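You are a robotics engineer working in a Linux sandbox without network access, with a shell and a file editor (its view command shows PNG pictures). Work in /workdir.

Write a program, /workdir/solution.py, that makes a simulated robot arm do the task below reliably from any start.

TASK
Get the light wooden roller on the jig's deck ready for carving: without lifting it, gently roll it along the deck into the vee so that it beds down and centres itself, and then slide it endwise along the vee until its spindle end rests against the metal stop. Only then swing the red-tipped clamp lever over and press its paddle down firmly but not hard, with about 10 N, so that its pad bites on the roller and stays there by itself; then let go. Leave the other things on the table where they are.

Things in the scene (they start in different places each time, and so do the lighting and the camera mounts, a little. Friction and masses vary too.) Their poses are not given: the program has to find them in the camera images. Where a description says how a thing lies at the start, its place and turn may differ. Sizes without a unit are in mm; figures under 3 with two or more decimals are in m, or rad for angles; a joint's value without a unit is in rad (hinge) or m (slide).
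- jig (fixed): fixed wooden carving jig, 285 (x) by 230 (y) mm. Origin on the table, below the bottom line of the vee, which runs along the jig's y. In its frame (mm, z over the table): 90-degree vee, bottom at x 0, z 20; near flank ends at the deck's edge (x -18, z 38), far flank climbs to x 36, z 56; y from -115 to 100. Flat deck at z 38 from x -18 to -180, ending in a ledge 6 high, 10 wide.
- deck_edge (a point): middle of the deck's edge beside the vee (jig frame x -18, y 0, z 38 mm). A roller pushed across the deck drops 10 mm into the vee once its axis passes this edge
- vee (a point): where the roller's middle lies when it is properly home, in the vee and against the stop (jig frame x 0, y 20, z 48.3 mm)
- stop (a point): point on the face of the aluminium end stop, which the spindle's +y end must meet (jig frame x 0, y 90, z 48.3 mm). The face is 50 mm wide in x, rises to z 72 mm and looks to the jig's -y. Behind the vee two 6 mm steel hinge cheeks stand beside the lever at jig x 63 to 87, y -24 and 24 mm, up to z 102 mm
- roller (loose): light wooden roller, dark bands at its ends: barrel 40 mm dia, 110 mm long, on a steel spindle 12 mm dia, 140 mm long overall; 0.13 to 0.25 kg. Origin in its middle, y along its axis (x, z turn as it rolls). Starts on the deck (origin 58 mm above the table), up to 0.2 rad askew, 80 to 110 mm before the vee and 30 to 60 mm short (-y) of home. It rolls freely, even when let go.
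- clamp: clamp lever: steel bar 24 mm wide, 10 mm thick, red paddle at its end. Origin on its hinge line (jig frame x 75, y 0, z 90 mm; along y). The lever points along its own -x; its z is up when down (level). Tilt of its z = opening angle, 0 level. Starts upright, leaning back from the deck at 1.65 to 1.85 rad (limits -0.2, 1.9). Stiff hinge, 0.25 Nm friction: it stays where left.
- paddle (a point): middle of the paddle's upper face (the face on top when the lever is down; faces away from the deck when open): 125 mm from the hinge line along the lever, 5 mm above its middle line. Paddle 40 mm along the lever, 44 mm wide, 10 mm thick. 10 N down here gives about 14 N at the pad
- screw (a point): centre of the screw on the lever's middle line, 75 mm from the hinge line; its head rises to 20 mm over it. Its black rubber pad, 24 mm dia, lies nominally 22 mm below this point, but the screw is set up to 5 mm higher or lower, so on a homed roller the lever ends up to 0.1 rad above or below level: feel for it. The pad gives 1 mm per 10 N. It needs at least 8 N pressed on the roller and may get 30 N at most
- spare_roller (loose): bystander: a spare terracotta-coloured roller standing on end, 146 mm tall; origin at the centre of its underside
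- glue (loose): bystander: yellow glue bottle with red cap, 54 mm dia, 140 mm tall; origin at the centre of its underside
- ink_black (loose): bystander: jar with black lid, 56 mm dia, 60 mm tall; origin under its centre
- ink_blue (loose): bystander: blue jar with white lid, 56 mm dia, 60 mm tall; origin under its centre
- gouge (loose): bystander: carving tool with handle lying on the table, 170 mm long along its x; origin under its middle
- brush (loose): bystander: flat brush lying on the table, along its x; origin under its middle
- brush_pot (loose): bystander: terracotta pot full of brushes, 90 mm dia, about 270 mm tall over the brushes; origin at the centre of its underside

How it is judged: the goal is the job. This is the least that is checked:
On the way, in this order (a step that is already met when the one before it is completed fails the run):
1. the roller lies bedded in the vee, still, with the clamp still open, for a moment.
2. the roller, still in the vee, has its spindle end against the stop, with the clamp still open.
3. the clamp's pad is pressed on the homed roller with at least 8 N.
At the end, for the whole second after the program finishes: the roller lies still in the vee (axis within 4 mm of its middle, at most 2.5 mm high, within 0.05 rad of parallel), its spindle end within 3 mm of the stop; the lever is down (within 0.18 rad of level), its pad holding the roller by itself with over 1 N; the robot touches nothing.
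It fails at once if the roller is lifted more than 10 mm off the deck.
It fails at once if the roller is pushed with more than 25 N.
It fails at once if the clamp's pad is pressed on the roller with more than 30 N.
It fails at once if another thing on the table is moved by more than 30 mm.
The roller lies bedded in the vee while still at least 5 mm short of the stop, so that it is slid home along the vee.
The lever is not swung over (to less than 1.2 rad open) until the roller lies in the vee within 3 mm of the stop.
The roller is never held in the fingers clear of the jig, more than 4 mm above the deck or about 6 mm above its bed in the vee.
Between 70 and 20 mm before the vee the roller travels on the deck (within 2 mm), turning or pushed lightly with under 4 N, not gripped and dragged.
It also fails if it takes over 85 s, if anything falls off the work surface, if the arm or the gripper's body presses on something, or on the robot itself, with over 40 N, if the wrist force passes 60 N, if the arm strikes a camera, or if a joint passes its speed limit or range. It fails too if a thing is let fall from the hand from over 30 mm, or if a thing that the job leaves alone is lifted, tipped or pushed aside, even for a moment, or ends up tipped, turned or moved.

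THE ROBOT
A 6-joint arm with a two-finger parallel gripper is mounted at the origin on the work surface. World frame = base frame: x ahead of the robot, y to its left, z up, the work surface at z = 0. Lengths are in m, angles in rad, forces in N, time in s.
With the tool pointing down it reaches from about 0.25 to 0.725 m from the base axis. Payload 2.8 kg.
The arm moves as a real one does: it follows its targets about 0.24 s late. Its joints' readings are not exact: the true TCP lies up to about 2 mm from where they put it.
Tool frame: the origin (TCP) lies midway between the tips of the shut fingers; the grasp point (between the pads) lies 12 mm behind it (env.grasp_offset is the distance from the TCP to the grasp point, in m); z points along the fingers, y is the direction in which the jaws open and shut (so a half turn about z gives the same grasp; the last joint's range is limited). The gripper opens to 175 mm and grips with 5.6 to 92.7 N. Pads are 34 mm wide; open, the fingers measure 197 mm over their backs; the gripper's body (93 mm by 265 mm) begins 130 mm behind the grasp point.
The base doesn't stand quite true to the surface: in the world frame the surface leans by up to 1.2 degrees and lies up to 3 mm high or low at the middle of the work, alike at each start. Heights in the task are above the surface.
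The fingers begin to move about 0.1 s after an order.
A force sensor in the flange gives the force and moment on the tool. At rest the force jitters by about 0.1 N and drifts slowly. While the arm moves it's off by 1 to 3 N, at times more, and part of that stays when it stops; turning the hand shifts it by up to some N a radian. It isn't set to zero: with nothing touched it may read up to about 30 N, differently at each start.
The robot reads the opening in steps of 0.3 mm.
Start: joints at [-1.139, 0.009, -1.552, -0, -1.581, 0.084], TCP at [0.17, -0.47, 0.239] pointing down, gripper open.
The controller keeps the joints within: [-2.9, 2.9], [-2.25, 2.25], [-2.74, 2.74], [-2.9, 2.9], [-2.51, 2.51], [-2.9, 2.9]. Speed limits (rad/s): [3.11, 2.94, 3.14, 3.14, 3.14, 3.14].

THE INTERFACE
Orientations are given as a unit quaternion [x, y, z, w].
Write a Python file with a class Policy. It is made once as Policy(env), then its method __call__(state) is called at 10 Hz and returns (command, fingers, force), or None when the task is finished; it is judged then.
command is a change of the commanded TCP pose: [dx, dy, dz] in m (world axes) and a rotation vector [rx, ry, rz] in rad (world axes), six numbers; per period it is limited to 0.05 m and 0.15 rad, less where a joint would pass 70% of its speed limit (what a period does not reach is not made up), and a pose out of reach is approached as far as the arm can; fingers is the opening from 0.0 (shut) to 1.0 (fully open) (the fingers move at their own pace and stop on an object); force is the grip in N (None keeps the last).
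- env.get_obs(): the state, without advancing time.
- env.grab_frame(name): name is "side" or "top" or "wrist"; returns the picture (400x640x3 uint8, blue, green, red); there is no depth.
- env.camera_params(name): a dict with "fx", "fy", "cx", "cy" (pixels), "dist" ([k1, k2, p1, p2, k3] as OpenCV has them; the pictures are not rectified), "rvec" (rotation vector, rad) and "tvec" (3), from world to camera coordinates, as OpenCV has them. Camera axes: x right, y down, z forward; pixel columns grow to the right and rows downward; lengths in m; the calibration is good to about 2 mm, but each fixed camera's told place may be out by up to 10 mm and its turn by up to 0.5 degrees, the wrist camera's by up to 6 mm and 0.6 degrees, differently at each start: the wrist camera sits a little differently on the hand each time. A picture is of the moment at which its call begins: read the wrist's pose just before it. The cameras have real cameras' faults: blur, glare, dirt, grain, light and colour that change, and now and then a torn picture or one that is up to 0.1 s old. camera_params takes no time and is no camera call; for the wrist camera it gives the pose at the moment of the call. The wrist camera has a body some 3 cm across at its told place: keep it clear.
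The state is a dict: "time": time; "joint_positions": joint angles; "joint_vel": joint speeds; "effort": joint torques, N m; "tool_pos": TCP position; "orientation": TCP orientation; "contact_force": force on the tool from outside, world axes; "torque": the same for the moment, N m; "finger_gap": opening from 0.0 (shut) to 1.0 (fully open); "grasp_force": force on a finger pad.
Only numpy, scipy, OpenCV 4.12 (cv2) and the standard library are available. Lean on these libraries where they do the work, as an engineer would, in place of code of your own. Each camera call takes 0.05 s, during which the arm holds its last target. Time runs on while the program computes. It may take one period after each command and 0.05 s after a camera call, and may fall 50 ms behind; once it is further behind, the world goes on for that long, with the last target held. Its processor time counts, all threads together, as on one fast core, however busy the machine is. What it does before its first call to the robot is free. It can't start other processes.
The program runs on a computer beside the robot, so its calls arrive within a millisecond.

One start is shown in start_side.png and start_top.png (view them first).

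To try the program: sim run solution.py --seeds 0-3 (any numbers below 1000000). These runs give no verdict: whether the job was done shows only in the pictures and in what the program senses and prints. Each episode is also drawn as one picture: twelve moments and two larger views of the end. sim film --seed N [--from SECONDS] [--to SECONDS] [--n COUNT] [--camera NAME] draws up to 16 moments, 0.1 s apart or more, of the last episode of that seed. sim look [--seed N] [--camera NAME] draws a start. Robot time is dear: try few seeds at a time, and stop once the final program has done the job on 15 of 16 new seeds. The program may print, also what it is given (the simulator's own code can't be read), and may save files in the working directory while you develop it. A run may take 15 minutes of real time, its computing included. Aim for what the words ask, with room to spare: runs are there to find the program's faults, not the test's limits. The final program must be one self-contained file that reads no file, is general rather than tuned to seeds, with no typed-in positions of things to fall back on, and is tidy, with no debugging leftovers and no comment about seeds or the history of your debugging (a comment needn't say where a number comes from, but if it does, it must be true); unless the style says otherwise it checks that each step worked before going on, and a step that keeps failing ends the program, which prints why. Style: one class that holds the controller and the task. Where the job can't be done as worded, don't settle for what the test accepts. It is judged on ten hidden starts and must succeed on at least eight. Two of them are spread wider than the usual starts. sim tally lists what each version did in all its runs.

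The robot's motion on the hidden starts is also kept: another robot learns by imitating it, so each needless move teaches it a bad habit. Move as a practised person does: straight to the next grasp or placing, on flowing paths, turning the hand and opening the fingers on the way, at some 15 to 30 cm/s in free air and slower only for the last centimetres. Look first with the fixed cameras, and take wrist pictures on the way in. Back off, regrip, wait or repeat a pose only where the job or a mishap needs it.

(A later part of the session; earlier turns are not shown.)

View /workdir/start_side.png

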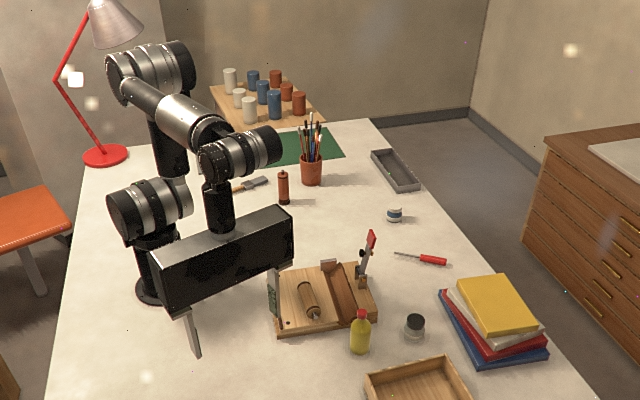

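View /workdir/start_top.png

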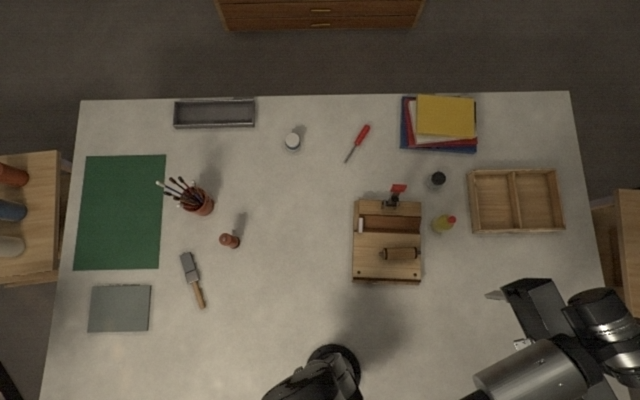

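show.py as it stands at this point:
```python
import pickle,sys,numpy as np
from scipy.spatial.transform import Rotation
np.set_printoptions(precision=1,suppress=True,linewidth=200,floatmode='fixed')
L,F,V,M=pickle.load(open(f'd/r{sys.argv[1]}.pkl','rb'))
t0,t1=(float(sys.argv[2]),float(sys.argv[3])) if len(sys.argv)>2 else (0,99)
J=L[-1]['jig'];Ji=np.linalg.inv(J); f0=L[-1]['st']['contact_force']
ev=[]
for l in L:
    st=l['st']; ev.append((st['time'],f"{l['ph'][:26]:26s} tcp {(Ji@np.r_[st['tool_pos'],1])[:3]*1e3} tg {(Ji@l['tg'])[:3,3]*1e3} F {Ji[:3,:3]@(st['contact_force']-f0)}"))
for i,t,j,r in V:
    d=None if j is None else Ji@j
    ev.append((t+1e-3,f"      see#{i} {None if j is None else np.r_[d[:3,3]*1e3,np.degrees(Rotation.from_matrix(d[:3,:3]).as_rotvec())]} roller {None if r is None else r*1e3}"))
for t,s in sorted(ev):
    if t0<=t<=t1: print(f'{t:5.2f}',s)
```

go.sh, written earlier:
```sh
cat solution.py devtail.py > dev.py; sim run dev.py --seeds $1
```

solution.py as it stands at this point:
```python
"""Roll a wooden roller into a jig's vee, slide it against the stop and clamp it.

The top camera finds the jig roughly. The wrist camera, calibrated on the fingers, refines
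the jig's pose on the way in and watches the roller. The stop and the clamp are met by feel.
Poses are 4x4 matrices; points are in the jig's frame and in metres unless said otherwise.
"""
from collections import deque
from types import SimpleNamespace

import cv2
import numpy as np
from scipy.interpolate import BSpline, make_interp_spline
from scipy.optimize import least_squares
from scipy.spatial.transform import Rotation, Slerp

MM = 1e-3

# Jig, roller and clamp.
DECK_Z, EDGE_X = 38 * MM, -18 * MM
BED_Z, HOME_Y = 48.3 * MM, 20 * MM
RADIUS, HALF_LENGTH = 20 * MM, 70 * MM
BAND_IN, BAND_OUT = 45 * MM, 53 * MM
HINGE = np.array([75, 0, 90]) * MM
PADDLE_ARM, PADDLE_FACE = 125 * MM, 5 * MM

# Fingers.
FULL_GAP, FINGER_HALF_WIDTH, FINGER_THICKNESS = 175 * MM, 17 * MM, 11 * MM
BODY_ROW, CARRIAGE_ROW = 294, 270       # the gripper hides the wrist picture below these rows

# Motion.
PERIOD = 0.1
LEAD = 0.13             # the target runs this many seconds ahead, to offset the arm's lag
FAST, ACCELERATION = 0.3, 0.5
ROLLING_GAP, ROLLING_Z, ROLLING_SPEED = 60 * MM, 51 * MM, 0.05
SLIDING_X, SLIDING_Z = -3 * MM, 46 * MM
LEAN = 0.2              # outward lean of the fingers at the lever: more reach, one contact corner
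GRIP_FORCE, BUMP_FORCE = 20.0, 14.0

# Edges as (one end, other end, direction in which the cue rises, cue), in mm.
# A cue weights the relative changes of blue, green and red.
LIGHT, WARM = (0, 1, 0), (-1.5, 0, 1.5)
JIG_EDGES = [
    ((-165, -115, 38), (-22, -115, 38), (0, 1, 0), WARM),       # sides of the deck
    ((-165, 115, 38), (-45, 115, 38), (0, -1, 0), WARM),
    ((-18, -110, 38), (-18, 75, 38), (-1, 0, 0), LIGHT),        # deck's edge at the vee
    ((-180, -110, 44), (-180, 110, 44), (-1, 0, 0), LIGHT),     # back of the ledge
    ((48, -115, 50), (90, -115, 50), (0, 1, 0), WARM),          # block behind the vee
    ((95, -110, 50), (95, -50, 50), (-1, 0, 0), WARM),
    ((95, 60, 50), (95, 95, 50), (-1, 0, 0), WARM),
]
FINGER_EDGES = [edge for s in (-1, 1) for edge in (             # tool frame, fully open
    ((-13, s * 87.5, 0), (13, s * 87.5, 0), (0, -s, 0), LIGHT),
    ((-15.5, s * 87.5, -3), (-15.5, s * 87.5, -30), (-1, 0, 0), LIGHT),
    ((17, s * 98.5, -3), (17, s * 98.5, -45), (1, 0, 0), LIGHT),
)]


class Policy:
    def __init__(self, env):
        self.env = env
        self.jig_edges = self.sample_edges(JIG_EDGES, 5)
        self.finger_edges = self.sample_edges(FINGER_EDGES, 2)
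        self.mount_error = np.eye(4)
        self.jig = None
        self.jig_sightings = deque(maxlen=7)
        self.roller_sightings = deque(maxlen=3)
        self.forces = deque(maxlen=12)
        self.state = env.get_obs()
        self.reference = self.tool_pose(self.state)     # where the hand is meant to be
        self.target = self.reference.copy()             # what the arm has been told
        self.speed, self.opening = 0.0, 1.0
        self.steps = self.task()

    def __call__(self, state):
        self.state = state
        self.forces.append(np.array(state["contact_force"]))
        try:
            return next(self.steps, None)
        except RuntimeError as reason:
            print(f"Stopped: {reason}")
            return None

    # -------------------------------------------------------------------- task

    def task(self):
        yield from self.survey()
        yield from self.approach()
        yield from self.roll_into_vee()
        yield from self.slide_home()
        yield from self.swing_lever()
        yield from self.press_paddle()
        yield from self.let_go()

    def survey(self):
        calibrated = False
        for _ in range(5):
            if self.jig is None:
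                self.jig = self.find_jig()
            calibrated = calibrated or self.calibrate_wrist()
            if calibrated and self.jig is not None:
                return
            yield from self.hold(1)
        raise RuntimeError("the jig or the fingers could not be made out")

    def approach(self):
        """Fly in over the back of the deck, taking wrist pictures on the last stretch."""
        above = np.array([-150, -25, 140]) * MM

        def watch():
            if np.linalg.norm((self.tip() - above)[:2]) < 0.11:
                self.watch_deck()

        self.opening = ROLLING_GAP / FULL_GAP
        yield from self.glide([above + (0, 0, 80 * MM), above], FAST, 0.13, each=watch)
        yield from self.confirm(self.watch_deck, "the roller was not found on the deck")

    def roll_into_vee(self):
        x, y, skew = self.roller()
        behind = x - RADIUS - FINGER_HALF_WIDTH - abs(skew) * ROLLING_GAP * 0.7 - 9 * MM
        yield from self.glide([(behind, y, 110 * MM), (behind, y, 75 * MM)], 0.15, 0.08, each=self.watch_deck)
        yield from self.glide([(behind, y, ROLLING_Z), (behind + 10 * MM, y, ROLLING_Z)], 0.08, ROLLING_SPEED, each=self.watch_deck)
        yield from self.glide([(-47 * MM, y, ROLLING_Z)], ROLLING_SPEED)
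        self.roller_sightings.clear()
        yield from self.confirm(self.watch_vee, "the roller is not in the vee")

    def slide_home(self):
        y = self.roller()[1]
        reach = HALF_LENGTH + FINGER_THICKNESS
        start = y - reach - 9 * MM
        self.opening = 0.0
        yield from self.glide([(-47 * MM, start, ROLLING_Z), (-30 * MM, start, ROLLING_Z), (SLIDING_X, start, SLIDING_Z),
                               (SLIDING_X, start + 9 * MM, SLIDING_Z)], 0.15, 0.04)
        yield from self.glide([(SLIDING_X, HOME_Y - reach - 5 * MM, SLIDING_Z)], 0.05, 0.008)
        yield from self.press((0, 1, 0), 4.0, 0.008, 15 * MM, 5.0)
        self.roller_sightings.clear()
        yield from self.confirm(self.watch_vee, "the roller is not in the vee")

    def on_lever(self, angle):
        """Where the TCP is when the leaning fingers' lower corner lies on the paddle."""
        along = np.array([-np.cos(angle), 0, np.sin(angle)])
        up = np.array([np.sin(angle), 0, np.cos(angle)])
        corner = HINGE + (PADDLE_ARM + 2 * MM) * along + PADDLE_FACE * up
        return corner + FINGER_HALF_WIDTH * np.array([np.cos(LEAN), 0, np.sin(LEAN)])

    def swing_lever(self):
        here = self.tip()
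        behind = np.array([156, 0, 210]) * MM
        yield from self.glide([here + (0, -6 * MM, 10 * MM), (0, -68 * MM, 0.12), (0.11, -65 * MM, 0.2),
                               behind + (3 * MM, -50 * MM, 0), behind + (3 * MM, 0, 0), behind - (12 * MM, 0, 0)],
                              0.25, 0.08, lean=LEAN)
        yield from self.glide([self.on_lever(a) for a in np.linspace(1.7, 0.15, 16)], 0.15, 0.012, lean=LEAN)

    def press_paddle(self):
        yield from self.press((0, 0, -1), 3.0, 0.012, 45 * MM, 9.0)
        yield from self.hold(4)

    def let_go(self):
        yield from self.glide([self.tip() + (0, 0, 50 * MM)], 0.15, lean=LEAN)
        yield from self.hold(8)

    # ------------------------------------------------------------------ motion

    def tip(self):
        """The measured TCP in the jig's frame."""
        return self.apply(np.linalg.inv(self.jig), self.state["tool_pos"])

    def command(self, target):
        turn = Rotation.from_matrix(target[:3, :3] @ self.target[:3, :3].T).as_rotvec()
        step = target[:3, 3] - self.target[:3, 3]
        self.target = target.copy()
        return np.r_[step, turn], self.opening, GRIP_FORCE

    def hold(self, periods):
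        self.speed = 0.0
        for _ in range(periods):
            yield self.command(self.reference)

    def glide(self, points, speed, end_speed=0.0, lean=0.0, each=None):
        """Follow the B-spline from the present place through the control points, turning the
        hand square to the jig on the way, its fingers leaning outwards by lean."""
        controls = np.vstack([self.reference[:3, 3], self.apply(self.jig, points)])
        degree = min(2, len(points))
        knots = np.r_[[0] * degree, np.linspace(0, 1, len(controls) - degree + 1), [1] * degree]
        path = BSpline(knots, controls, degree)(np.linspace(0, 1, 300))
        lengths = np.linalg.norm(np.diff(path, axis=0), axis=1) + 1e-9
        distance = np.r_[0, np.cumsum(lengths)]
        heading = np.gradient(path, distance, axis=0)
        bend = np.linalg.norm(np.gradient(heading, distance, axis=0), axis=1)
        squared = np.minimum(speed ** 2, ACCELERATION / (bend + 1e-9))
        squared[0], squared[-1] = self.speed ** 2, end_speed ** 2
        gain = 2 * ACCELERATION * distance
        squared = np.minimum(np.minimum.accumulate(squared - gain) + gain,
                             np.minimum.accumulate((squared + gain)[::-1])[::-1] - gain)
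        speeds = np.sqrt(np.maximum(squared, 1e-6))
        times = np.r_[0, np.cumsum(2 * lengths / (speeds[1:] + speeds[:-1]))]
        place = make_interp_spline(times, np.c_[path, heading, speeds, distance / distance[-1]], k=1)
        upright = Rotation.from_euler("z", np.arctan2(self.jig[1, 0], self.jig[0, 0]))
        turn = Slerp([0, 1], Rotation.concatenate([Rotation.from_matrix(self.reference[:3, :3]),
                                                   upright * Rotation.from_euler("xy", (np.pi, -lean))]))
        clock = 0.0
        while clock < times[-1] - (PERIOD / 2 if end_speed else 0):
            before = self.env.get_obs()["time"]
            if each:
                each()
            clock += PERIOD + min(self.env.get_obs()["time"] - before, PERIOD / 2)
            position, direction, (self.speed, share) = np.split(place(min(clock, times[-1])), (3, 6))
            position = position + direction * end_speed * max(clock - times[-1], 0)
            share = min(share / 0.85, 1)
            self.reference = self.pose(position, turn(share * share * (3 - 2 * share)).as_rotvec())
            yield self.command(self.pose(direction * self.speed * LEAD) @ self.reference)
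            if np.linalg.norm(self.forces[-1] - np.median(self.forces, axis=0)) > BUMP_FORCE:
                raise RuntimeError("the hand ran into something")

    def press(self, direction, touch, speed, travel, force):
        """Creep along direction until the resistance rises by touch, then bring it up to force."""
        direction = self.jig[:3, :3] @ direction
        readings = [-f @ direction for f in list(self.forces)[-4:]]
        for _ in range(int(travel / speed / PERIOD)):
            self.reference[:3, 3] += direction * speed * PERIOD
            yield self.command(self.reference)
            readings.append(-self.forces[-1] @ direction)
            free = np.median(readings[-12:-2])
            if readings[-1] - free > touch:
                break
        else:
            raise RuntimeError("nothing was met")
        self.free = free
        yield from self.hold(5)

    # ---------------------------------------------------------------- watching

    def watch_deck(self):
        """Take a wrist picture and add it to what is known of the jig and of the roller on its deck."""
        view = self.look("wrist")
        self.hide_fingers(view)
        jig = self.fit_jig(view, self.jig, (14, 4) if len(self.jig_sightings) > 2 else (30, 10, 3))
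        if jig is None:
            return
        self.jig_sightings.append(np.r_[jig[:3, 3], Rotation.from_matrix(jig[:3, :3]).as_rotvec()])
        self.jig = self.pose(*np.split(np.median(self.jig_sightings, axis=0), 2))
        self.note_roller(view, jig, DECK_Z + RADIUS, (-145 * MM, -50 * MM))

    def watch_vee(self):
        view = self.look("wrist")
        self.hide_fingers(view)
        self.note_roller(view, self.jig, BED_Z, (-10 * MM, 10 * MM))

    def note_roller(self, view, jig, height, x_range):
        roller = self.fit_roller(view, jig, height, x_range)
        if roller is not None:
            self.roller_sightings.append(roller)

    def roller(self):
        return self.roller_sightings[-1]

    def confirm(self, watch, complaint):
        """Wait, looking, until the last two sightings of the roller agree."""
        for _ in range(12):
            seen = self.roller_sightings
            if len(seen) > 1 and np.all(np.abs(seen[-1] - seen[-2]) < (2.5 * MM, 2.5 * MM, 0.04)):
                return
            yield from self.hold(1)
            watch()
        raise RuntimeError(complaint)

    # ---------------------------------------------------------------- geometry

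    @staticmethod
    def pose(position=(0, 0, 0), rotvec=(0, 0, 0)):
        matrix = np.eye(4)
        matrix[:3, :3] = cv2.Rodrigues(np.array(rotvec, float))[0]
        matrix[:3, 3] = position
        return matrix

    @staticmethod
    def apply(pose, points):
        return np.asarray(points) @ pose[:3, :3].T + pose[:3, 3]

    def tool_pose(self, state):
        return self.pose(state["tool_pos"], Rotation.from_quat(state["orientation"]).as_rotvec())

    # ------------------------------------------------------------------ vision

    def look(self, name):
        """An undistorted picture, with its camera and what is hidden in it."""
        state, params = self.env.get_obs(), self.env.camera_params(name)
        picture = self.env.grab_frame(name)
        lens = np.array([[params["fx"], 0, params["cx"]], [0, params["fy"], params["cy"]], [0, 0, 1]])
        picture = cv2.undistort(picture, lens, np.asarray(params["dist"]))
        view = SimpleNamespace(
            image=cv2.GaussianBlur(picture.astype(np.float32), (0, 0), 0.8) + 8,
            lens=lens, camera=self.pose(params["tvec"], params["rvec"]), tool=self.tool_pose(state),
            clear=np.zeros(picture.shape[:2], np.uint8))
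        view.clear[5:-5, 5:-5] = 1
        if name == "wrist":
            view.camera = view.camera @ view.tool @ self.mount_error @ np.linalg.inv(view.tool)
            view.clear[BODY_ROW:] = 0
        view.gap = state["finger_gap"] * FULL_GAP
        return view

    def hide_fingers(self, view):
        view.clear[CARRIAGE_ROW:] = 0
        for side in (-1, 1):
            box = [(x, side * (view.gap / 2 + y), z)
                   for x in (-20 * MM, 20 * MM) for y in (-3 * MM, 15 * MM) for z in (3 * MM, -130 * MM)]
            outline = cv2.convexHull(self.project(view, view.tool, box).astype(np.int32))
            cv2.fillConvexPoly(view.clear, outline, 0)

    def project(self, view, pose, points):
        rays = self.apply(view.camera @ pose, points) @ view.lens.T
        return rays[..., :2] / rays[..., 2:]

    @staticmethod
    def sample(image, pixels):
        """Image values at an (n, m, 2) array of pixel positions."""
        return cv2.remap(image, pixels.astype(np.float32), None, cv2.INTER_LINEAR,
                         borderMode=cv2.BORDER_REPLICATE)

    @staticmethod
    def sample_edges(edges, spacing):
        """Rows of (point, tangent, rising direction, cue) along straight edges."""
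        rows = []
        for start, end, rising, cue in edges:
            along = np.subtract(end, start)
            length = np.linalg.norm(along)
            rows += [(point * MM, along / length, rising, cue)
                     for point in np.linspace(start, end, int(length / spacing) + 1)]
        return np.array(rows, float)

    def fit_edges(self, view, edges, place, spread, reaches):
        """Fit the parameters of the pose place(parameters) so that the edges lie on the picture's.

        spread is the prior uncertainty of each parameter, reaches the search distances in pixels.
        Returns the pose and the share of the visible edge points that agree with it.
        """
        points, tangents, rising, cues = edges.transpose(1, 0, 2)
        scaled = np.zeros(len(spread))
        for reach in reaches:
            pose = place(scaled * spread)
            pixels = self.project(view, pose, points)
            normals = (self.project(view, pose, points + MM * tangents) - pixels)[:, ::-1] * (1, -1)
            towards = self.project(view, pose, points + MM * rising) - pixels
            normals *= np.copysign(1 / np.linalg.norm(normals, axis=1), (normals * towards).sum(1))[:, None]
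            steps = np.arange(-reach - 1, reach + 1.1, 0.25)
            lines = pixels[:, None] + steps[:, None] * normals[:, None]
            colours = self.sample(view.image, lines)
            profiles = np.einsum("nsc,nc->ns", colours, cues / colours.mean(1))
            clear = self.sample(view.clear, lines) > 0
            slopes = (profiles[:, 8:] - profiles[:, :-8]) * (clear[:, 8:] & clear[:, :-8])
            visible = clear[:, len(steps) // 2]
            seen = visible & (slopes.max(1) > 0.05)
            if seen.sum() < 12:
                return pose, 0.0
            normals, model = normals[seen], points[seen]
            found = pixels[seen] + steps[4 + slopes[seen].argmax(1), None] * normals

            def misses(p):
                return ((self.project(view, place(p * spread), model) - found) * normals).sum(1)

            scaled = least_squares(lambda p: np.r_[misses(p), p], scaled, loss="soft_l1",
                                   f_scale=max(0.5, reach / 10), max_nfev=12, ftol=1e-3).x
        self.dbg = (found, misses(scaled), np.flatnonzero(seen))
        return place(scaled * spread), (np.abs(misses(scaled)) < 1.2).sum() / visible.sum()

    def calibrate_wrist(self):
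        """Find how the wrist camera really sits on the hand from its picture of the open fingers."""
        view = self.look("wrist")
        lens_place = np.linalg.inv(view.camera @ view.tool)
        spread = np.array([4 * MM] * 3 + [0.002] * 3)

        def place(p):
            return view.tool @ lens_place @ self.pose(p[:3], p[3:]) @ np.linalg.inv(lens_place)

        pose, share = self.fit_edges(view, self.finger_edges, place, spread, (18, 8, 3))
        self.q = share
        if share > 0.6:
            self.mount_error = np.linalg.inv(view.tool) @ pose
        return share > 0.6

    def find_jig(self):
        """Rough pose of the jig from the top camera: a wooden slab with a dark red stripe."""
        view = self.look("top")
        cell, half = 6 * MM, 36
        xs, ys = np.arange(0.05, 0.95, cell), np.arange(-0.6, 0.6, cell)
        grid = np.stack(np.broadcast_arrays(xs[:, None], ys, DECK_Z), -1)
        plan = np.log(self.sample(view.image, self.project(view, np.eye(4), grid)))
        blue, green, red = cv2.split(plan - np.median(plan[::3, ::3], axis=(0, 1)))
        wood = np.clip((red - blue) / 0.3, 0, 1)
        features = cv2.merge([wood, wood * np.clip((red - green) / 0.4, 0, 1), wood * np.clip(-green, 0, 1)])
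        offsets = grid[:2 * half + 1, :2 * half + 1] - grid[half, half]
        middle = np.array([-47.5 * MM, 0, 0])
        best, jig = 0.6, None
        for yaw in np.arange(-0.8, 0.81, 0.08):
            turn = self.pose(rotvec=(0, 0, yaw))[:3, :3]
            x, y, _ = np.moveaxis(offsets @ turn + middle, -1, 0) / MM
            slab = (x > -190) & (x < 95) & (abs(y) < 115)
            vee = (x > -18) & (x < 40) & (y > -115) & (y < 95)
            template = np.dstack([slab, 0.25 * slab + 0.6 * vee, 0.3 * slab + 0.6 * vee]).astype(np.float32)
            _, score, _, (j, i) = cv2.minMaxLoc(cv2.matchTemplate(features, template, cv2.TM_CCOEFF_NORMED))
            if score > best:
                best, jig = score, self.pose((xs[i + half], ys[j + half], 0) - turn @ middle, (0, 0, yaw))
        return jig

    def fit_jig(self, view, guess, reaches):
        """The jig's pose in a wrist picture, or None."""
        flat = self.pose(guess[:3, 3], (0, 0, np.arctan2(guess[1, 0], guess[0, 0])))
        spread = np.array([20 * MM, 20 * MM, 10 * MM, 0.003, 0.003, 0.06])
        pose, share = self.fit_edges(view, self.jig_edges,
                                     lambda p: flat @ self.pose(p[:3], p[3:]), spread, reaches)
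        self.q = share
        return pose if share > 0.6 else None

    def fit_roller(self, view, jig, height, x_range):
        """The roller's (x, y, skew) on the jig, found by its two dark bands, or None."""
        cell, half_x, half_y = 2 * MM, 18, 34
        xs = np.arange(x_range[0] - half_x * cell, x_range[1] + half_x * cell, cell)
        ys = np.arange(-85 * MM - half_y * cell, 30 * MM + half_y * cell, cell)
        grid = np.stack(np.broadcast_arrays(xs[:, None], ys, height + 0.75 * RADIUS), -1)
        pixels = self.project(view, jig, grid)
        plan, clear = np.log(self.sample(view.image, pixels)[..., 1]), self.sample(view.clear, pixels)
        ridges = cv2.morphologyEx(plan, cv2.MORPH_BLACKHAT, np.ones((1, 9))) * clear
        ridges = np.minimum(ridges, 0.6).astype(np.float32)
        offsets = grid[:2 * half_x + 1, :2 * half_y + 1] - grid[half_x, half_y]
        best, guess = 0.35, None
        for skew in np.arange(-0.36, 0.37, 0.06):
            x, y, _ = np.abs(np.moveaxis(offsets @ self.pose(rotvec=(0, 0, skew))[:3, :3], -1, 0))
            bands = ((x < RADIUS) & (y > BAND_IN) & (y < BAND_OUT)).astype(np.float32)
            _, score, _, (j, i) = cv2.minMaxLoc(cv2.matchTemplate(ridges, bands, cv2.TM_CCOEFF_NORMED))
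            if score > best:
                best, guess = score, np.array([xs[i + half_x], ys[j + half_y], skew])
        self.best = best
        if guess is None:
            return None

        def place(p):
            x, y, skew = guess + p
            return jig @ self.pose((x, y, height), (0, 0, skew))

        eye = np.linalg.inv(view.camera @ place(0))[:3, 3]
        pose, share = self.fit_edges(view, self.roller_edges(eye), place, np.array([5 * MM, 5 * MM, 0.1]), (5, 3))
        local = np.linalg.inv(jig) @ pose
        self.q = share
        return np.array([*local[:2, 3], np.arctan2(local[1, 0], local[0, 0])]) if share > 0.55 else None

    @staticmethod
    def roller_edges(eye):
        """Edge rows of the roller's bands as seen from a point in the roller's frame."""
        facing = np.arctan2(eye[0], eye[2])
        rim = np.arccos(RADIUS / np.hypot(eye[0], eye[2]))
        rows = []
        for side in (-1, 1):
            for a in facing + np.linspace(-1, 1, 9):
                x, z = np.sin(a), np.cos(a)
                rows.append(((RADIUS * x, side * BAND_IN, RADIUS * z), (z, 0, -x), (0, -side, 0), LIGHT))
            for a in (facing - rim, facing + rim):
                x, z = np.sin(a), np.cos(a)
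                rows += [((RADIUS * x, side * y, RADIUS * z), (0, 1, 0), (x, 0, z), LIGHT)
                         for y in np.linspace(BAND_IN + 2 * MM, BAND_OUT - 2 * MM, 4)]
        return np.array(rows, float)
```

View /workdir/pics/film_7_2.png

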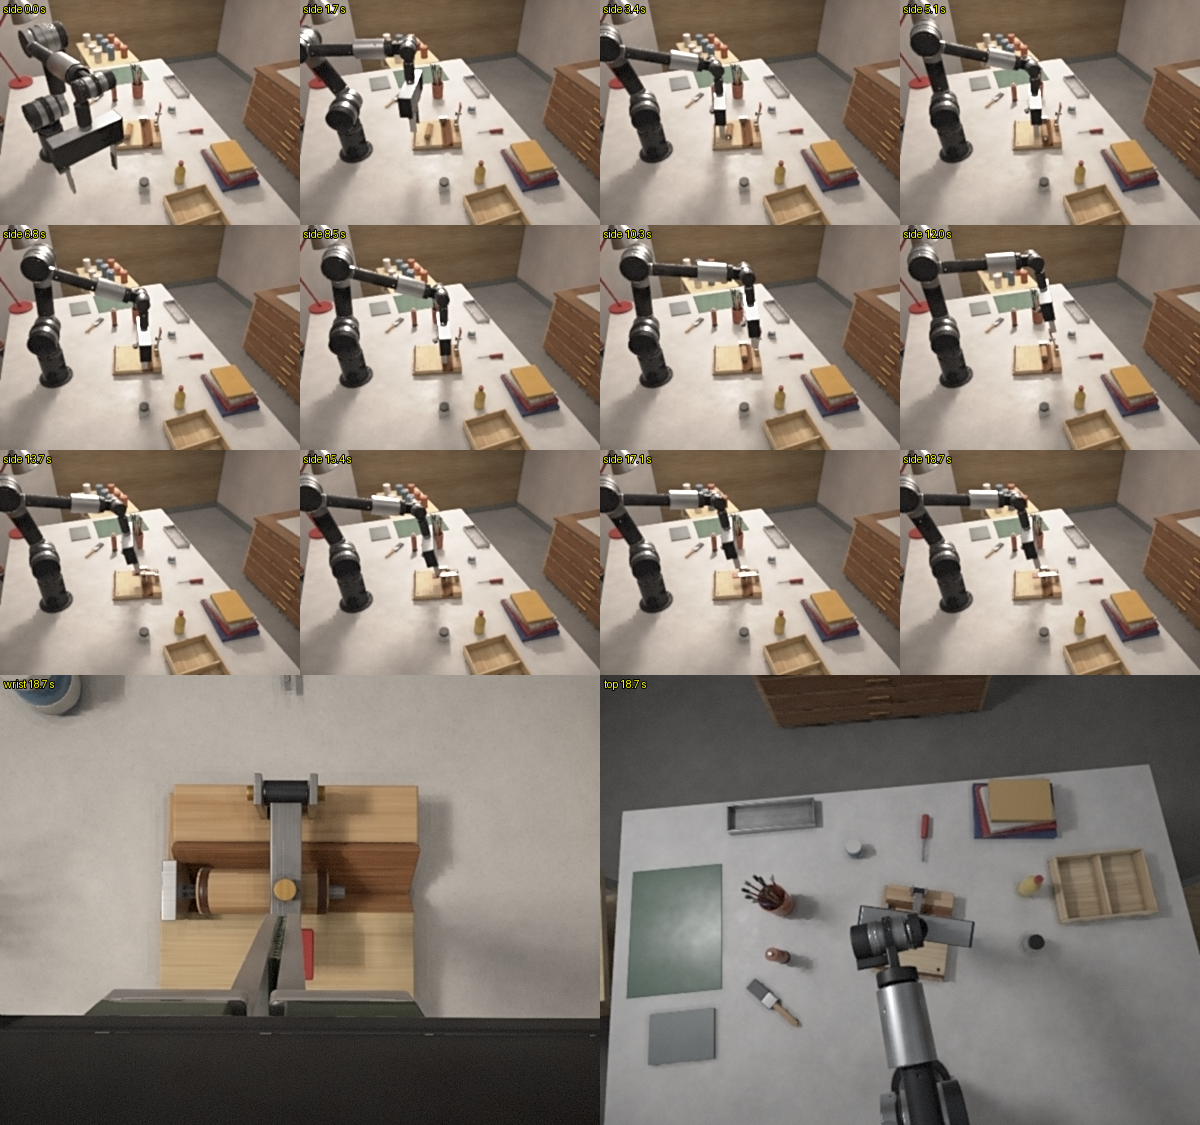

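```bash
cd /workdir; python3 - <<'E'
s=open('solution.py').read()
a=s.index("    def __call__"); b=s.index("    # ------------------------------------------------------------------ motion")
s=s[:a]+'''    def __call__(self, state):
        self.state = state
        self.forces.append(np.array(state["contact_force"]))
        return next(self.steps, None)

    # -------------------------------------------------------------------- task

    def task(self):
        try:
            yield from self.insist(self.survey, "the jig or the fingers cannot be made out")
            yield from self.fly_to_deck()
            yield from self.insist(self.roll_into_vee, "the roller does not lie in the vee")
            yield from self.go_behind_spindle()
            yield from self.insist(self.slide_home, "the roller does not reach the stop")
            yield from self.swing_lever()
            yield from self.insist(self.clamp, "the clamp does not bite on the roller")
            yield from self.withdraw()
            print("Done: the roller is clamped in the vee against the stop.")
        except RuntimeError as reason:
            print(f"Stopped: {reason}.")
            self.reference = self.tool_pose(self.state)
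            yield from self.hold(3)

    @staticmethod
    def insist(step, complaint):
        """Run a step until it reports success, three times at most."""
        for _ in range(3):
            if (yield from step()):
                return
        raise RuntimeError(complaint)

    def survey(self):
        self.jig = self.find_jig()
        if self.jig is not None and self.calibrate_wrist():
            return True
        yield from self.hold(2)
        return False

    def fly_to_deck(self):
        """Fly in over the back of the deck, taking wrist pictures on the last stretch."""
        def watch():
            if np.linalg.norm((self.tip() - LOOKOUT)[:2]) < 0.11:
                self.watch_deck()

        self.opening = ROLLING_GAP / FULL_GAP
        yield from self.glide([LOOKOUT + (0, 0, 80 * MM), LOOKOUT], 0.3, 0.13, each=watch)

    def roll_into_vee(self):
        """Come down behind the roller and roll it ahead of the two parted fingers until it drops."""
        if not (yield from self.sight_roller(self.watch_deck)):
            raise RuntimeError("the roller cannot be found on the deck")
        x, y, skew = self.roller_sightings[-1]
        behind = x - RADIUS - FINGER_HALF_WIDTH - abs(skew) * (ROLLING_GAP / 2 + FINGER_THICKNESS) - CLEARANCE
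        yield from self.glide([(behind, y, 110 * MM), (behind, y, 75 * MM)], 0.15, 0.08, each=self.watch_deck)
        yield from self.glide([(behind, y, ROLLING_Z), (behind + CLEARANCE, y, ROLLING_Z)], 0.08, ROLLING_SPEED)
        yield from self.glide([(ROLLED_X, y, ROLLING_Z)], ROLLING_SPEED)
        if (yield from self.see_roller_bedded()):
            return True
        yield from self.glide([(ROLLED_X - 10 * MM, y, 120 * MM), (ROLLED_X - 40 * MM, y, 120 * MM)], 0.15)
        if (yield from self.see_roller_bedded()):
            return True
        self.roller_sightings.clear()
        yield from self.glide([LOOKOUT], 0.15)
        return False

    def go_behind_spindle(self):
        """Shut the fingers while going round the roller's free end into the vee."""
        touching = self.roller_sightings[-1][1] - SPINDLE_TO_TCP
        y = touching - CLEARANCE
        self.opening = 0.0
        yield from self.glide([(ROLLED_X, y, ROLLING_Z), (-30 * MM, y, ROLLING_Z), (SLIDING_X, y, SLIDING_Z),
                               (SLIDING_X, touching, SLIDING_Z)], 0.15, 0.04)

    def slide_home(self):
        """Push the spindle's end until the stop is felt, and check that it is felt at the right place."""
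        home = HOME_Y - SPINDLE_TO_TCP
        if self.tip()[1] < home - 10 * MM:
            yield from self.glide([(SLIDING_X, home - 4 * MM, SLIDING_Z)], 0.05, 0.008)
        pressed = yield from self.press((0, 1, 0), 5.0, STOP_STIFFNESS, 0.008, 14 * MM)
        arrived = pressed and abs(self.tip()[1] - home) < 3.5 * MM
        yield from self.creep((0, -1, 0), 0.02, 2)
        return arrived

    def swing_lever(self):
        """Rise beside the lever, pass behind its paddle and draw it over along its arc."""
        beside = HOME_Y - SPINDLE_TO_TCP - 7 * MM
        x, _, z = BEHIND_PADDLE
        yield from self.glide([(SLIDING_X, beside, 60 * MM), (0, beside, 120 * MM), (110 * MM, beside, z - 10 * MM),
                               (x, -50 * MM, z), (x, 0, z), (x - 15 * MM, 0, z)], 0.25, 0.08, lean=LEAN)
        arc = [self.on_paddle(angle) for angle in np.linspace(1.7, 0.145, 16)]
        yield from self.glide(arc, 0.15, PADDLE_SPEED, lean=LEAN)

    @staticmethod
    def on_paddle(angle):
        """Where the TCP is when the lower corner of the leaning fingers lies on the paddle's middle."""
        along = np.array([-np.cos(angle), 0, np.sin(angle)])
        up = np.array([np.sin(angle), 0, np.cos(angle)])
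        corner = HINGE + PADDLE_ARM * along + PADDLE_FACE * up
        return corner + FINGER_HALF_WIDTH * np.array([np.cos(LEAN), 0, np.sin(LEAN)])

    def clamp(self):
        """Feel the pad down onto the roller, press, and ease off so that the lever does not spring up."""
        travel = self.tip()[2] - self.on_paddle(-0.2)[2]
        pressed = yield from self.press((0, 0, -1), PADDLE_FORCE - LEVER_DRAG, PAD_STIFFNESS, PADDLE_SPEED, travel)
        self.lever_angle = (self.tip() - self.on_paddle(0))[2] / PADDLE_ARM
        loaded = np.mean(list(self.forces)[-2:], axis=0)
        yield from self.creep((0, 0, 1), 0.01, 7)
        force = (loaded - self.forces[-1]) @ self.jig[:3, 2]
        print(f"Paddle pressed with {force:.1f} N, lever at {self.lever_angle:.2f} rad.")
        return pressed and force > 0.75 * PADDLE_FORCE and abs(self.lever_angle) < 0.16

    def withdraw(self):
        """Lift clear, and see that the roller is still home and the paddle has stayed down."""
        yield from self.glide([self.tip() + (0, 0, 50 * MM)], 0.15, lean=LEAN)
        if not (yield from self.see_roller_bedded()) or abs(self.roller_sightings[-1][1] - HOME_Y) > 3 * MM:
            raise RuntimeError("the clamped roller is not seen at the stop")
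        if not self.see_paddle_down():
            raise RuntimeError("the paddle is not seen where it was left")

'''+s[b:]

a=s.index("    def press(self"); b=s.index("    # ---------------------------------------------------------------- watching")
s=s[:a]+'''    def creep(self, direction, speed, periods):
        for _ in range(periods):
            self.reference[:3, 3] += self.jig[:3, :3] @ direction * speed * PERIOD
            yield self.command(self.reference)
        self.speed = speed

    def press(self, direction, force, stiffness, speed, travel):
        """Creep along direction until the resistance has risen by force and stays there.

        The rise counts from the readings just before contact, which takes out the sensor's drift.
        Returns whether the force was reached within the given travel.
        """
        axis = self.jig[:3, :3] @ direction
        free = deque([-reading @ axis for reading in list(self.forces)[-3:]], maxlen=9)
        pending = speed * ARM_LAG       # ordered, but not yet carried out by the arm
        steady = 0
        for _ in range(int(travel / speed / PERIOD) + 20):
            reading = -self.forces[-1] @ axis
            rise = reading - np.median(free)
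            step = speed * PERIOD
            if rise < TOUCH_FORCE:
                free.append(reading)
            else:
                step = min(step, 0.8 * ((force - rise) / stiffness - pending))
            steady = steady + 1 if abs(rise - force) < 1.0 else 0
            travel -= step
            if steady == 3 or travel < 0:
                break
            pending = pending * (1 - PERIOD / ARM_LAG) + step
            yield from self.creep(direction, step / PERIOD, 1)
        return steady > 0

'''+s[b:]

a=s.index("    def watch_deck"); b=s.index("    # ---------------------------------------------------------------- geometry")
s=s[:a]+'''    def watch_deck(self):
        """Take a wrist picture and add it to what is known of the jig and of the roller on its deck."""
        view = self.look_past_fingers()
        known = len(self.jig_sightings) > 2
        jig = self.fit_jig(view, self.jig, (14, 4) if known else (30, 10, 3))
        if jig is not None:
            self.jig_sightings.append(np.r_[jig[:3, 3], Rotation.from_matrix(jig[:3, :3]).as_rotvec()])
            self.jig = self.pose(*np.split(np.median(self.jig_sightings, axis=0), 2))
        if jig is not None or known:
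            self.note_roller(view, self.jig if jig is None else jig, DECK_Z + RADIUS, (-145 * MM, EDGE_X))

    def watch_vee(self):
        self.note_roller(self.look_past_fingers(), self.jig, BED_Z, (-10 * MM, 10 * MM))

    def note_roller(self, view, jig, height, x_range):
        roller = self.fit_roller(view, jig, height, x_range)
        if roller is not None:
            self.roller_sightings.append(roller)

    def sight_roller(self, watch):
        """Look until the last two sightings of the roller agree; returns whether they do."""
        seen = self.roller_sightings
        for _ in range(10):
            if len(seen) == 2 and np.all(np.abs(seen[1] - seen[0]) < (2 * MM, 2 * MM, 0.04)):
                return True
            yield from self.hold(1)
            watch()
        return False

    def see_roller_bedded(self):
        self.roller_sightings.clear()
        if not (yield from self.sight_roller(self.watch_vee)):
            return False
        x, _, skew = self.roller_sightings[-1]
        return abs(x) < 4 * MM and abs(skew) < 0.05

    def see_paddle_down(self):
        """Whether the part of the paddle's place that shows beside the fingers is red."""
        view = self.look_past_fingers()
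        face = np.mgrid[-140:-109:5, -20:21:2, 5:6].reshape(3, 1, -1).transpose(1, 2, 0) * MM
        pixels = self.project(view, self.jig @ self.pose(HINGE, (0, self.lever_angle, 0)), face)
        _, green, red = self.sample(view.image, pixels)[self.sample(view.clear, pixels) > 0].T
        return np.count_nonzero(red > 1.5 * green) > red.size / 2

'''+s[b:]
s=s.replace('''    def hide_fingers(self, view):
''','''    def look_past_fingers(self):
        view = self.look("wrist")
''').replace('''            cv2.fillConvexPoly(view.clear, outline, 0)
''','''            cv2.fillConvexPoly(view.clear, outline, 0)
        return view
''')
s=s.replace("self.roller_sightings = deque(maxlen=3)","self.roller_sightings = deque(maxlen=2)\n        self.lever_angle = None")
a=s.index("# Motion."); b=s.index("# Edges as (one")
s=s[:a]+'''# Motion.
PERIOD, ARM_LAG = 0.1, 0.24
LEAD = 0.13             # the target runs this many seconds ahead, to offset part of the lag
ACCELERATION = 0.5
CLEARANCE = 9 * MM      # between fingers and roller before a push
LOOKOUT = np.array([-150, -25, 140]) * MM
ROLLING_GAP, ROLLING_Z, ROLLING_SPEED = 64 * MM, 51 * MM, 0.05
ROLLED_X = -47 * MM     # with the TCP here the roller's axis is past the deck's edge
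SLIDING_X, SLIDING_Z = -3 * MM, 46 * MM
SPINDLE_TO_TCP = HALF_LENGTH + FINGER_THICKNESS
BEHIND_PADDLE = np.array([159, 0, 210]) * MM    # clears the lever even at its limit
LEAN = 0.2              # outward lean of the fingers at the lever: more reach, one contact corner
PADDLE_SPEED = 0.014

# Forces (N) and stiffnesses as felt through the arm (N/m).
PADDLE_FORCE, LEVER_DRAG = 10.0, 1.5    # the drag is what it takes to move the level lever
TOUCH_FORCE, BUMP_FORCE, GRIP_FORCE = 2.0, 12.0, 20.0
STOP_STIFFNESS, PAD_STIFFNESS = 5500.0, 2600.0

'''+s[b:]
open('solution.py','w').write(s)
E
sed -i 's/v=P.look(.wrist.); P.hide_fingers(v)/v=P.look_past_fingers()/' rep.py vis.py
sh go.sh 0-1; sh go.sh 3-4; python3 show.py 7 6.5 99
```

```text
seed 0: ran (22.1 s)
  peaks (forces smoothed over 0.04 s; joint_speed as a share of its limit): {'wrist_N': 12.84, 'joint_speed': 0.28}
  printed:
    Paddle pressed with 7.3 N, lever at -0.07 rad.
    Paddle pressed with 8.7 N, lever at -0.08 rad.
    Stopped: the paddle is not seen where it was left.
    log 8
seed 1: ran (18.3 s)
  peaks (forces smoothed over 0.04 s; joint_speed as a share of its limit): {'wrist_N': 10.93, 'joint_speed': 0.27}
  printed:
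    Paddle pressed with 8.0 N, lever at 0.05 rad.
    Stopped: the hand ran into something.
    log 7
seed 0 drawn, picture: /workdir/pics/film_9_0.png
seed 1 drawn, picture: /workdir/pics/film_9_1.png
2 run
seed 3: ran (19.0 s)
  peaks (forces smoothed over 0.04 s; joint_speed as a share of its limit): {'wrist_N': 10.24, 'joint_speed': 0.25}
  printed:
    Paddle pressed with 8.7 N, lever at 0.02 rad.
    Stopped: the hand ran into something.
    log 9
seed 4: ran (19.9 s)
  peaks (forces smoothed over 0.04 s; joint_speed as a share of its limit): {'wrist_N': 10.19, 'joint_speed': 0.31}
  printed:
    Paddle pressed with 7.9 N, lever at -0.02 rad.
    Stopped: the hand ran into something.
    log 10
seed 3 drawn, picture: /workdir/pics/film_11_3.png
seed 4 drawn, picture: /workdir/pics/film_11_4.png
2 run
 6.50 go_behind_spindle/glide    tcp [-45.4 -81.6  51.7] tg [ -40.2 -121.3   51.0] F [ 1.0 -0.8 -2.6]
 6.60 go_behind_spindle/glide    tcp [-44.2 -96.1  51.7] tg [ -36.8 -121.1   51.0] F [ 0.8 -0.1 -2.7]
 6.70 go_behind_spindle/glide    tcp [ -42.5 -107.8   51.6] tg [ -30.9 -117.0   50.9] F [-1.1 -2.3 -1.3]
 6.80 go_behind_spindle/glide    tcp [ -40.2 -114.7   51.5] tg [ -17.1 -117.0   49.2] F [ 0.3 -0.2 -3.1]
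 6.90 go_behind_spindle/glide    tcp [ -36.2 -116.9   51.6] tg [  -1.6 -117.0   45.8] F [-0.0 -0.2 -2.4]
 7.00 go_behind_spindle/glide    tcp [ -28.7 -118.0   51.6] tg [   1.1 -111.6   45.2] F [-0.3 -0.1 -1.6]
 7.10 go_behind_spindle/glide    tcp [ -18.0 -118.9   50.1] tg [  -0.7 -104.0   45.6] F [ 0.7  0.0 -1.2]
 7.20 go_behind_spindle/glide    tcp [  -9.5 -117.2   47.5] tg [  -2.9 -101.3   46.0] F [ 1.0 -0.4 -2.5]
 7.30 insist/slide_home/glide    tcp [  -5.4 -112.5   45.9] tg [ -3.0 -95.1  46.0] F [ 0.9 -1.2 -2.9]
 7.40 insist/slide_home/glide    tcp [  -4.0 -107.4   45.9] tg [ -3.0 -90.1  46.0] F [ 0.4 -0.6 -2.5]
 7.50 insist/slide_home/glide    tcp [  -3.1 -102.4   46.0] tg [ -3.0 -85.1  46.0] F [-0.0 -1.2 -1.6]
 7.60 insist/slide_home/glide    tcp [ -2.6 -97.3  46.4] tg [ -3.0 -80.1  46.0] F [ 0.9 -0.9 -2.6]
 7.70 insist/slide_home/glide    tcp [ -3.1 -92.2  46.7] tg [ -3.0 -75.1  46.0] F [ 1.3 -1.6 -1.9]
 7.80 insist/slide_home/glide    tcp [ -3.5 -87.1  46.8] tg [ -3.0 -70.1  46.0] F [ 0.9 -1.2 -0.8]
 7.90 insist/slide_home/glide    tcp [ -3.6 -82.1  46.8] tg [ -3.0 -65.1  46.0] F [ 0.9 -1.3 -1.7]
 8.00 insist/slide_home/glide    tcp [ -3.5 -77.2  46.8] tg [ -3.0 -61.3  46.0] F [ 0.4 -1.2 -0.3]
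 8.10 insist/slide_home/glide    tcp [ -3.4 -72.2  46.7] tg [ -3.0 -63.7  46.0] F [-0.1 -1.1 -0.6]
 8.20 insist/slide_home/press/cr tcp [ -3.3 -67.8  46.7] tg [ -3.0 -63.9  46.0] F [ 0.9 -0.1 -1.7]
 8.30 insist/slide_home/press/cr tcp [ -3.2 -65.4  46.7] tg [ -3.0 -63.1  46.0] F [-0.0 -0.7 -0.9]
 8.40 insist/slide_home/press/cr tcp [ -3.1 -64.8  46.6] tg [ -3.0 -62.3  46.0] F [ 0.4 -1.6 -0.8]
 8.50 insist/slide_home/press/cr tcp [ -3.1 -64.5  46.6] tg [ -3.0 -61.5  46.0] F [ 0.5 -1.7 -0.9]
 8.60 insist/slide_home/press/cr tcp [ -3.1 -63.9  46.6] tg [ -3.0 -60.7  46.0] F [ 0.0 -1.1 -1.3]
 8.70 insist/slide_home/press/cr tcp [ -3.0 -63.1  46.6] tg [ -3.0 -59.9  46.0] F [ 0.0 -1.4 -1.3]
 8.80 insist/slide_home/press/cr tcp [ -3.0 -62.3  46.6] tg [ -3.0 -59.1  46.0] F [-0.1 -2.7 -1.2]
 8.90 insist/slide_home/press/cr tcp [ -3.1 -62.2  46.6] tg [ -3.0 -61.1  46.0] F [-0.1 -9.2 -1.2]
 9.00 insist/slide_home/press/cr tcp [ -3.1 -62.2  46.6] tg [ -3.0 -61.1  46.0] F [  0.0 -10.7  -1.5]
 9.10 insist/slide_home/press/cr tcp [ -3.1 -62.2  46.6] tg [ -3.0 -61.3  46.0] F [ -0.1 -10.2  -1.7]
 9.20 insist/slide_home/press/cr tcp [ -3.1 -62.2  46.6] tg [ -3.0 -61.5  46.0] F [  0.0 -10.3  -1.8]
 9.30 insist/slide_home/press/cr tcp [ -3.1 -62.2  46.6] tg [ -3.0 -61.7  46.0] F [  0.1 -10.4  -1.5]
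 9.40 insist/slide_home/press/cr tcp [ -3.1 -62.2  46.6] tg [ -3.0 -62.0  46.0] F [  0.1 -10.5  -1.8]
 9.50 insist/slide_home/press/cr tcp [ -3.1 -62.2  46.6] tg [ -3.0 -62.1  46.0] F [  0.2 -10.3  -1.8]
 9.60 insist/slide_home/press/cr tcp [ -3.1 -62.2  46.6] tg [ -3.0 -62.4  46.0] F [  0.4 -10.5  -1.5]
 9.70 insist/slide_home/press/cr tcp [ -3.1 -62.2  46.6] tg [ -3.0 -62.6  46.0] F [  0.2 -10.5  -1.6]
 9.80 insist/slide_home/press/cr tcp [ -3.1 -62.2  46.7] tg [ -3.0 -62.8  46.0] F [  0.1 -10.5  -1.5]
 9.90 insist/slide_home/press/cr tcp [ -3.1 -62.2  46.7] tg [ -3.0 -63.1  46.0] F [  0.3 -10.7  -1.7]
10.00 insist/slide_home/press/cr tcp [ -3.1 -62.2  46.7] tg [ -3.0 -63.3  46.0] F [  0.5 -10.5  -1.8]
10.10 insist/slide_home/press/cr tcp [ -3.1 -62.2  46.7] tg [ -3.0 -63.5  46.0] F [  0.4 -10.4  -2.0]
10.20 insist/slide_home/press/cr tcp [ -3.1 -62.2  46.6] tg [ -3.0 -63.6  46.0] F [ 0.8 -9.6 -1.6]
10.30 insist/slide_home/press/cr tcp [ -3.1 -62.2  46.6] tg [ -3.0 -63.5  46.0] F [ 0.9 -7.6 -1.8]
10.40 insist/slide_home/press/cr tcp [ -3.1 -62.3  46.6] tg [ -3.0 -63.4  46.0] F [ 1.2 -6.5 -1.8]
10.50 insist/slide_home/press/cr tcp [ -3.0 -62.3  46.6] tg [ -3.0 -63.5  46.0] F [ 0.4 -6.6 -1.6]
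10.60 insist/slide_home/creep    tcp [ -3.0 -62.3  46.6] tg [ -3.0 -65.5  46.0] F [ 0.6 -6.8 -1.6]
10.70 insist/slide_home/creep    tcp [ -3.0 -62.3  46.6] tg [ -3.0 -67.5  46.0] F [ 0.7 -5.8 -1.4]
10.80 swing_lever/glide          tcp [ -3.1 -62.5  46.6] tg [ -2.8 -67.9  59.6] F [ 0.9  0.0 -1.6]
10.90 swing_lever/glide          tcp [ -3.2 -63.8  46.6] tg [ -2.3 -68.1  75.6] F [ 0.7  0.1 -1.9]
11.00 swing_lever/glide          tcp [ -3.3 -65.7  49.7] tg [ -1.3 -68.1  96.6] F [ 0.6 -1.0 -3.3]
11.10 swing_lever/glide          tcp [ -3.0 -67.1  59.7] tg [ -0.1 -68.0 108.8] F [ 0.3 -0.3 -2.7]
11.20 swing_lever/glide          tcp [ -1.7 -67.9  74.9] tg [ 11.0 -68.0 124.8] F [ 0.7  0.3 -1.4]
11.30 swing_lever/glide          tcp [  0.2 -68.2  90.8] tg [ 29.7 -68.0 143.4] F [-0.1  1.1 -1.7]
11.40 swing_lever/glide          tcp [  4.6 -68.3 106.3] tg [ 52.5 -68.0 160.7] F [ 0.4 -0.6 -3.8]
11.50 swing_lever/glide          tcp [ 15.2 -68.6 124.4] tg [ 73.6 -68.0 174.4] F [-0.8 -0.3 -2.3]
11.60 swing_lever/glide          tcp [ 31.3 -69.1 142.5] tg [ 94.7 -67.3 187.9] F [-1.6  0.7 -1.5]
11.70 swing_lever/glide          tcp [ 49.7 -69.6 158.4] tg [116.3 -65.1 200.4] F [-0.6  0.0 -3.1]
11.80 swing_lever/glide          tcp [ 69.2 -70.2 173.1] tg [134.8 -61.2 208.3] F [ 1.1  0.7 -1.2]
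11.90 swing_lever/glide          tcp [ 89.4 -70.3 186.9] tg [147.4 -55.8 209.9] F [-0.0  0.6  1.3]
12.00 swing_lever/glide          tcp [109.3 -68.6 198.6] tg [158.2 -46.6 209.8] F [ 1.7 -2.4 -1.3]
12.10 swing_lever/glide          tcp [126.4 -65.1 206.4] tg [161.8 -35.2 210.6] F [ 2.4  0.0 -2.5]
12.20 swing_lever/glide          tcp [140.1 -59.2 210.5] tg [162.2 -20.6 210.7] F [0.6 0.1 0.3]
12.30 swing_lever/glide          tcp [149.5 -50.0 211.9] tg [158.2  -1.9 210.0] F [ 1.4 -1.0  0.2]
12.40 swing_lever/glide          tcp [154.6 -38.1 211.4] tg [151.8   3.7 210.0] F [ 0.7 -2.0  0.2]
12.50 swing_lever/glide          tcp [157.5 -23.5 211.3] tg [143.8   3.5 210.0] F [-0.1  0.4  1.7]
12.60 swing_lever/glide          tcp [156.3 -10.4 209.7] tg [133.6   0.2 210.0] F [ 0.9  1.4 -0.4]
12.70 swing_lever/glide          tcp [151.0  -2.9 209.2] tg [117.1  -0.0 215.7] F [0.2 0.7 0.4]
12.80 swing_lever/glide          tcp [143.7  -0.6 210.1] tg [100.3   0.0 218.9] F [ 1.1 -0.2 -1.0]
12.90 swing_lever/glide          tcp [133.0  -0.4 212.2] tg [ 85.3   0.0 219.7] F [ 2.9 -0.2 -1.0]
13.00 swing_lever/glide          tcp [120.2  -0.4 215.4] tg [ 70.2   0.0 218.0] F [ 2.5 -1.4 -1.0]
13.10 swing_lever/glide          tcp [105.8  -0.3 218.2] tg [ 55.4   0.0 214.5] F [ 1.9  1.1 -1.5]
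13.20 swing_lever/glide          tcp [ 91.0  -0.3 219.3] tg [ 41.2  -0.0 209.3] F [ 2.0  0.0 -0.6]
13.30 swing_lever/glide          tcp [ 76.2  -0.3 218.5] tg [ 27.7  -0.0 202.4] F [ 3.3  0.9 -1.3]
13.40 swing_lever/glide          tcp [ 61.7  -0.2 215.8] tg [ 15.1   0.0 194.0] F [ 2.3 -0.4 -1.4]
13.50 swing_lever/glide          tcp [ 47.5  -0.2 211.4] tg [  3.6   0.0 184.1] F [ 1.3  0.6 -0.4]
13.60 swing_lever/glide          tcp [ 34.0  -0.1 205.3] tg [ -6.7  -0.0 172.9] F [ 1.0 -0.4  0.2]
13.70 swing_lever/glide          tcp [ 21.2  -0.1 197.6] tg [-15.5  -0.0 160.5] F [ 0.4  0.3 -0.1]
13.80 swing_lever/glide          tcp [  9.4  -0.0 188.3] tg [-22.7  -0.0 147.2] F [ 0.3 -0.7  1.2]
13.90 swing_lever/glide          tcp [ -1.2  -0.0 177.6] tg [-28.4  -0.0 133.1] F [0.4 0.3 1.7]
14.00 swing_lever/glide          tcp [-10.4  -0.1 165.7] tg [-32.1  -0.0 118.9] F [-0.5 -0.0  1.5]
14.10 swing_lever/glide          tcp [-18.1  -0.1 152.8] tg [-32.3  -0.0 113.1] F [-0.7  1.0  1.7]
14.20 swing_lever/glide          tcp [-24.3  -0.0 139.4] tg [-32.3  -0.0 112.5] F [0.3 0.4 1.7]
14.30 swing_lever/glide          tcp [-28.2  -0.1 128.2] tg [-31.9  -0.0 114.1] F [ 0.4  0.6 -0.5]
14.40 insist/clamp/press/creep   tcp [-30.2  -0.3 121.0] tg [-31.4   0.0 114.5] F [ 0.6  0.6 -0.2]
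14.50 insist/clamp/press/creep   tcp [-30.9  -0.3 117.8] tg [-31.4   0.0 113.1] F [ 0.3  1.4 -1.0]
14.60 insist/clamp/press/creep   tcp [-31.1  -0.3 116.7] tg [-31.4   0.0 111.7] F [0.1 0.8 0.0]
14.70 insist/clamp/press/creep   tcp [-31.1  -0.3 115.9] tg [-31.4   0.0 110.3] F [-0.0  0.4  0.4]
14.80 insist/clamp/press/creep   tcp [-31.1  -0.4 115.1] tg [-31.4   0.0 108.9] F [-0.6  0.2  0.3]
14.90 insist/clamp/press/creep   tcp [-31.0  -0.4 114.2] tg [-31.4   0.0 107.5] F [-0.8  0.0  0.6]
15.00 insist/clamp/press/creep   tcp [-31.0  -0.4 112.6] tg [-31.4   0.0 106.1] F [-0.6 -0.6  0.9]
15.10 insist/clamp/press/creep   tcp [-31.3  -0.4 110.6] tg [-31.4   0.0 104.7] F [-1.2 -0.7  0.7]
15.20 insist/clamp/press/creep   tcp [-31.4  -0.4 108.9] tg [-31.4   0.0 103.3] F [-1.0 -0.5 -0.1]
15.30 insist/clamp/press/creep   tcp [-31.4  -0.4 107.3] tg [-31.4   0.0 101.9] F [-1.2  0.4 -0.1]
15.40 insist/clamp/press/creep   tcp [-31.5  -0.4 106.0] tg [-31.4   0.0 103.4] F [-2.4 -0.0  4.8]
15.50 insist/clamp/press/creep   tcp [-31.5  -0.4 105.0] tg [-31.4   0.0 103.4] F [-4.0  0.1  7.7]
15.60 insist/clamp/press/creep   tcp [-31.6  -0.4 104.7] tg [-31.4   0.0 103.6] F [-4.9  0.1  8.9]
15.70 insist/clamp/press/creep   tcp [-31.6  -0.4 104.7] tg [-31.4   0.0 103.6] F [-4.9 -0.0  8.9]
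15.80 insist/clamp/creep         tcp [-31.6  -0.4 104.7] tg [-31.4   0.0 104.6] F [-4.7  0.2  8.8]
15.90 insist/clamp/creep         tcp [-31.6  -0.4 104.7] tg [-31.4   0.0 105.6] F [-4.8  0.2  9.2]
16.00 insist/clamp/creep         tcp [-31.6  -0.4 104.7] tg [-31.4   0.0 106.6] F [-5.0  0.2  8.8]
16.10 insist/clamp/creep         tcp [-31.6  -0.4 104.7] tg [-31.4   0.0 107.6] F [-4.7  0.3  9.2]
16.20 insist/clamp/creep         tcp [-31.6  -0.4 104.7] tg [-31.4   0.0 108.6] F [-5.2  0.3  8.9]
16.30 insist/clamp/creep         tcp [-31.6  -0.4 104.7] tg [-31.4   0.0 109.6] F [-3.5  0.5  8.0]
16.40 insist/clamp/creep         tcp [-31.6  -0.4 105.0] tg [-31.4   0.0 110.6] F [-1.3  0.0  3.5]
16.50 withdraw/glide             tcp [-31.7  -0.4 105.6] tg [-31.5  -0.1 121.9] F [0.3 0.0 0.9]
16.60 withdraw/glide             tcp [-32.3  -0.5 107.1] tg [-31.6  -0.3 136.9] F [-0.2 -0.1 -2.0]
16.70 hold                       tcp [-32.5  -0.5 112.3] tg [-32.5  -0.5 112.3] F [-0.1  0.0 -2.3]
16.80 hold                       tcp [-31.3  -0.5 121.4] tg [-32.5  -0.5 112.3] F [-0.1 -0.1  0.6]
16.90 hold                       tcp [-30.4  -0.4 123.5] tg [-32.5  -0.5 112.3] F [ 0.4 -0.1 -0.1]
17.00                            tcp [-31.3  -0.5 121.2] tg [-32.5  -0.5 112.3] F [0.0 0.0 0.0]
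```

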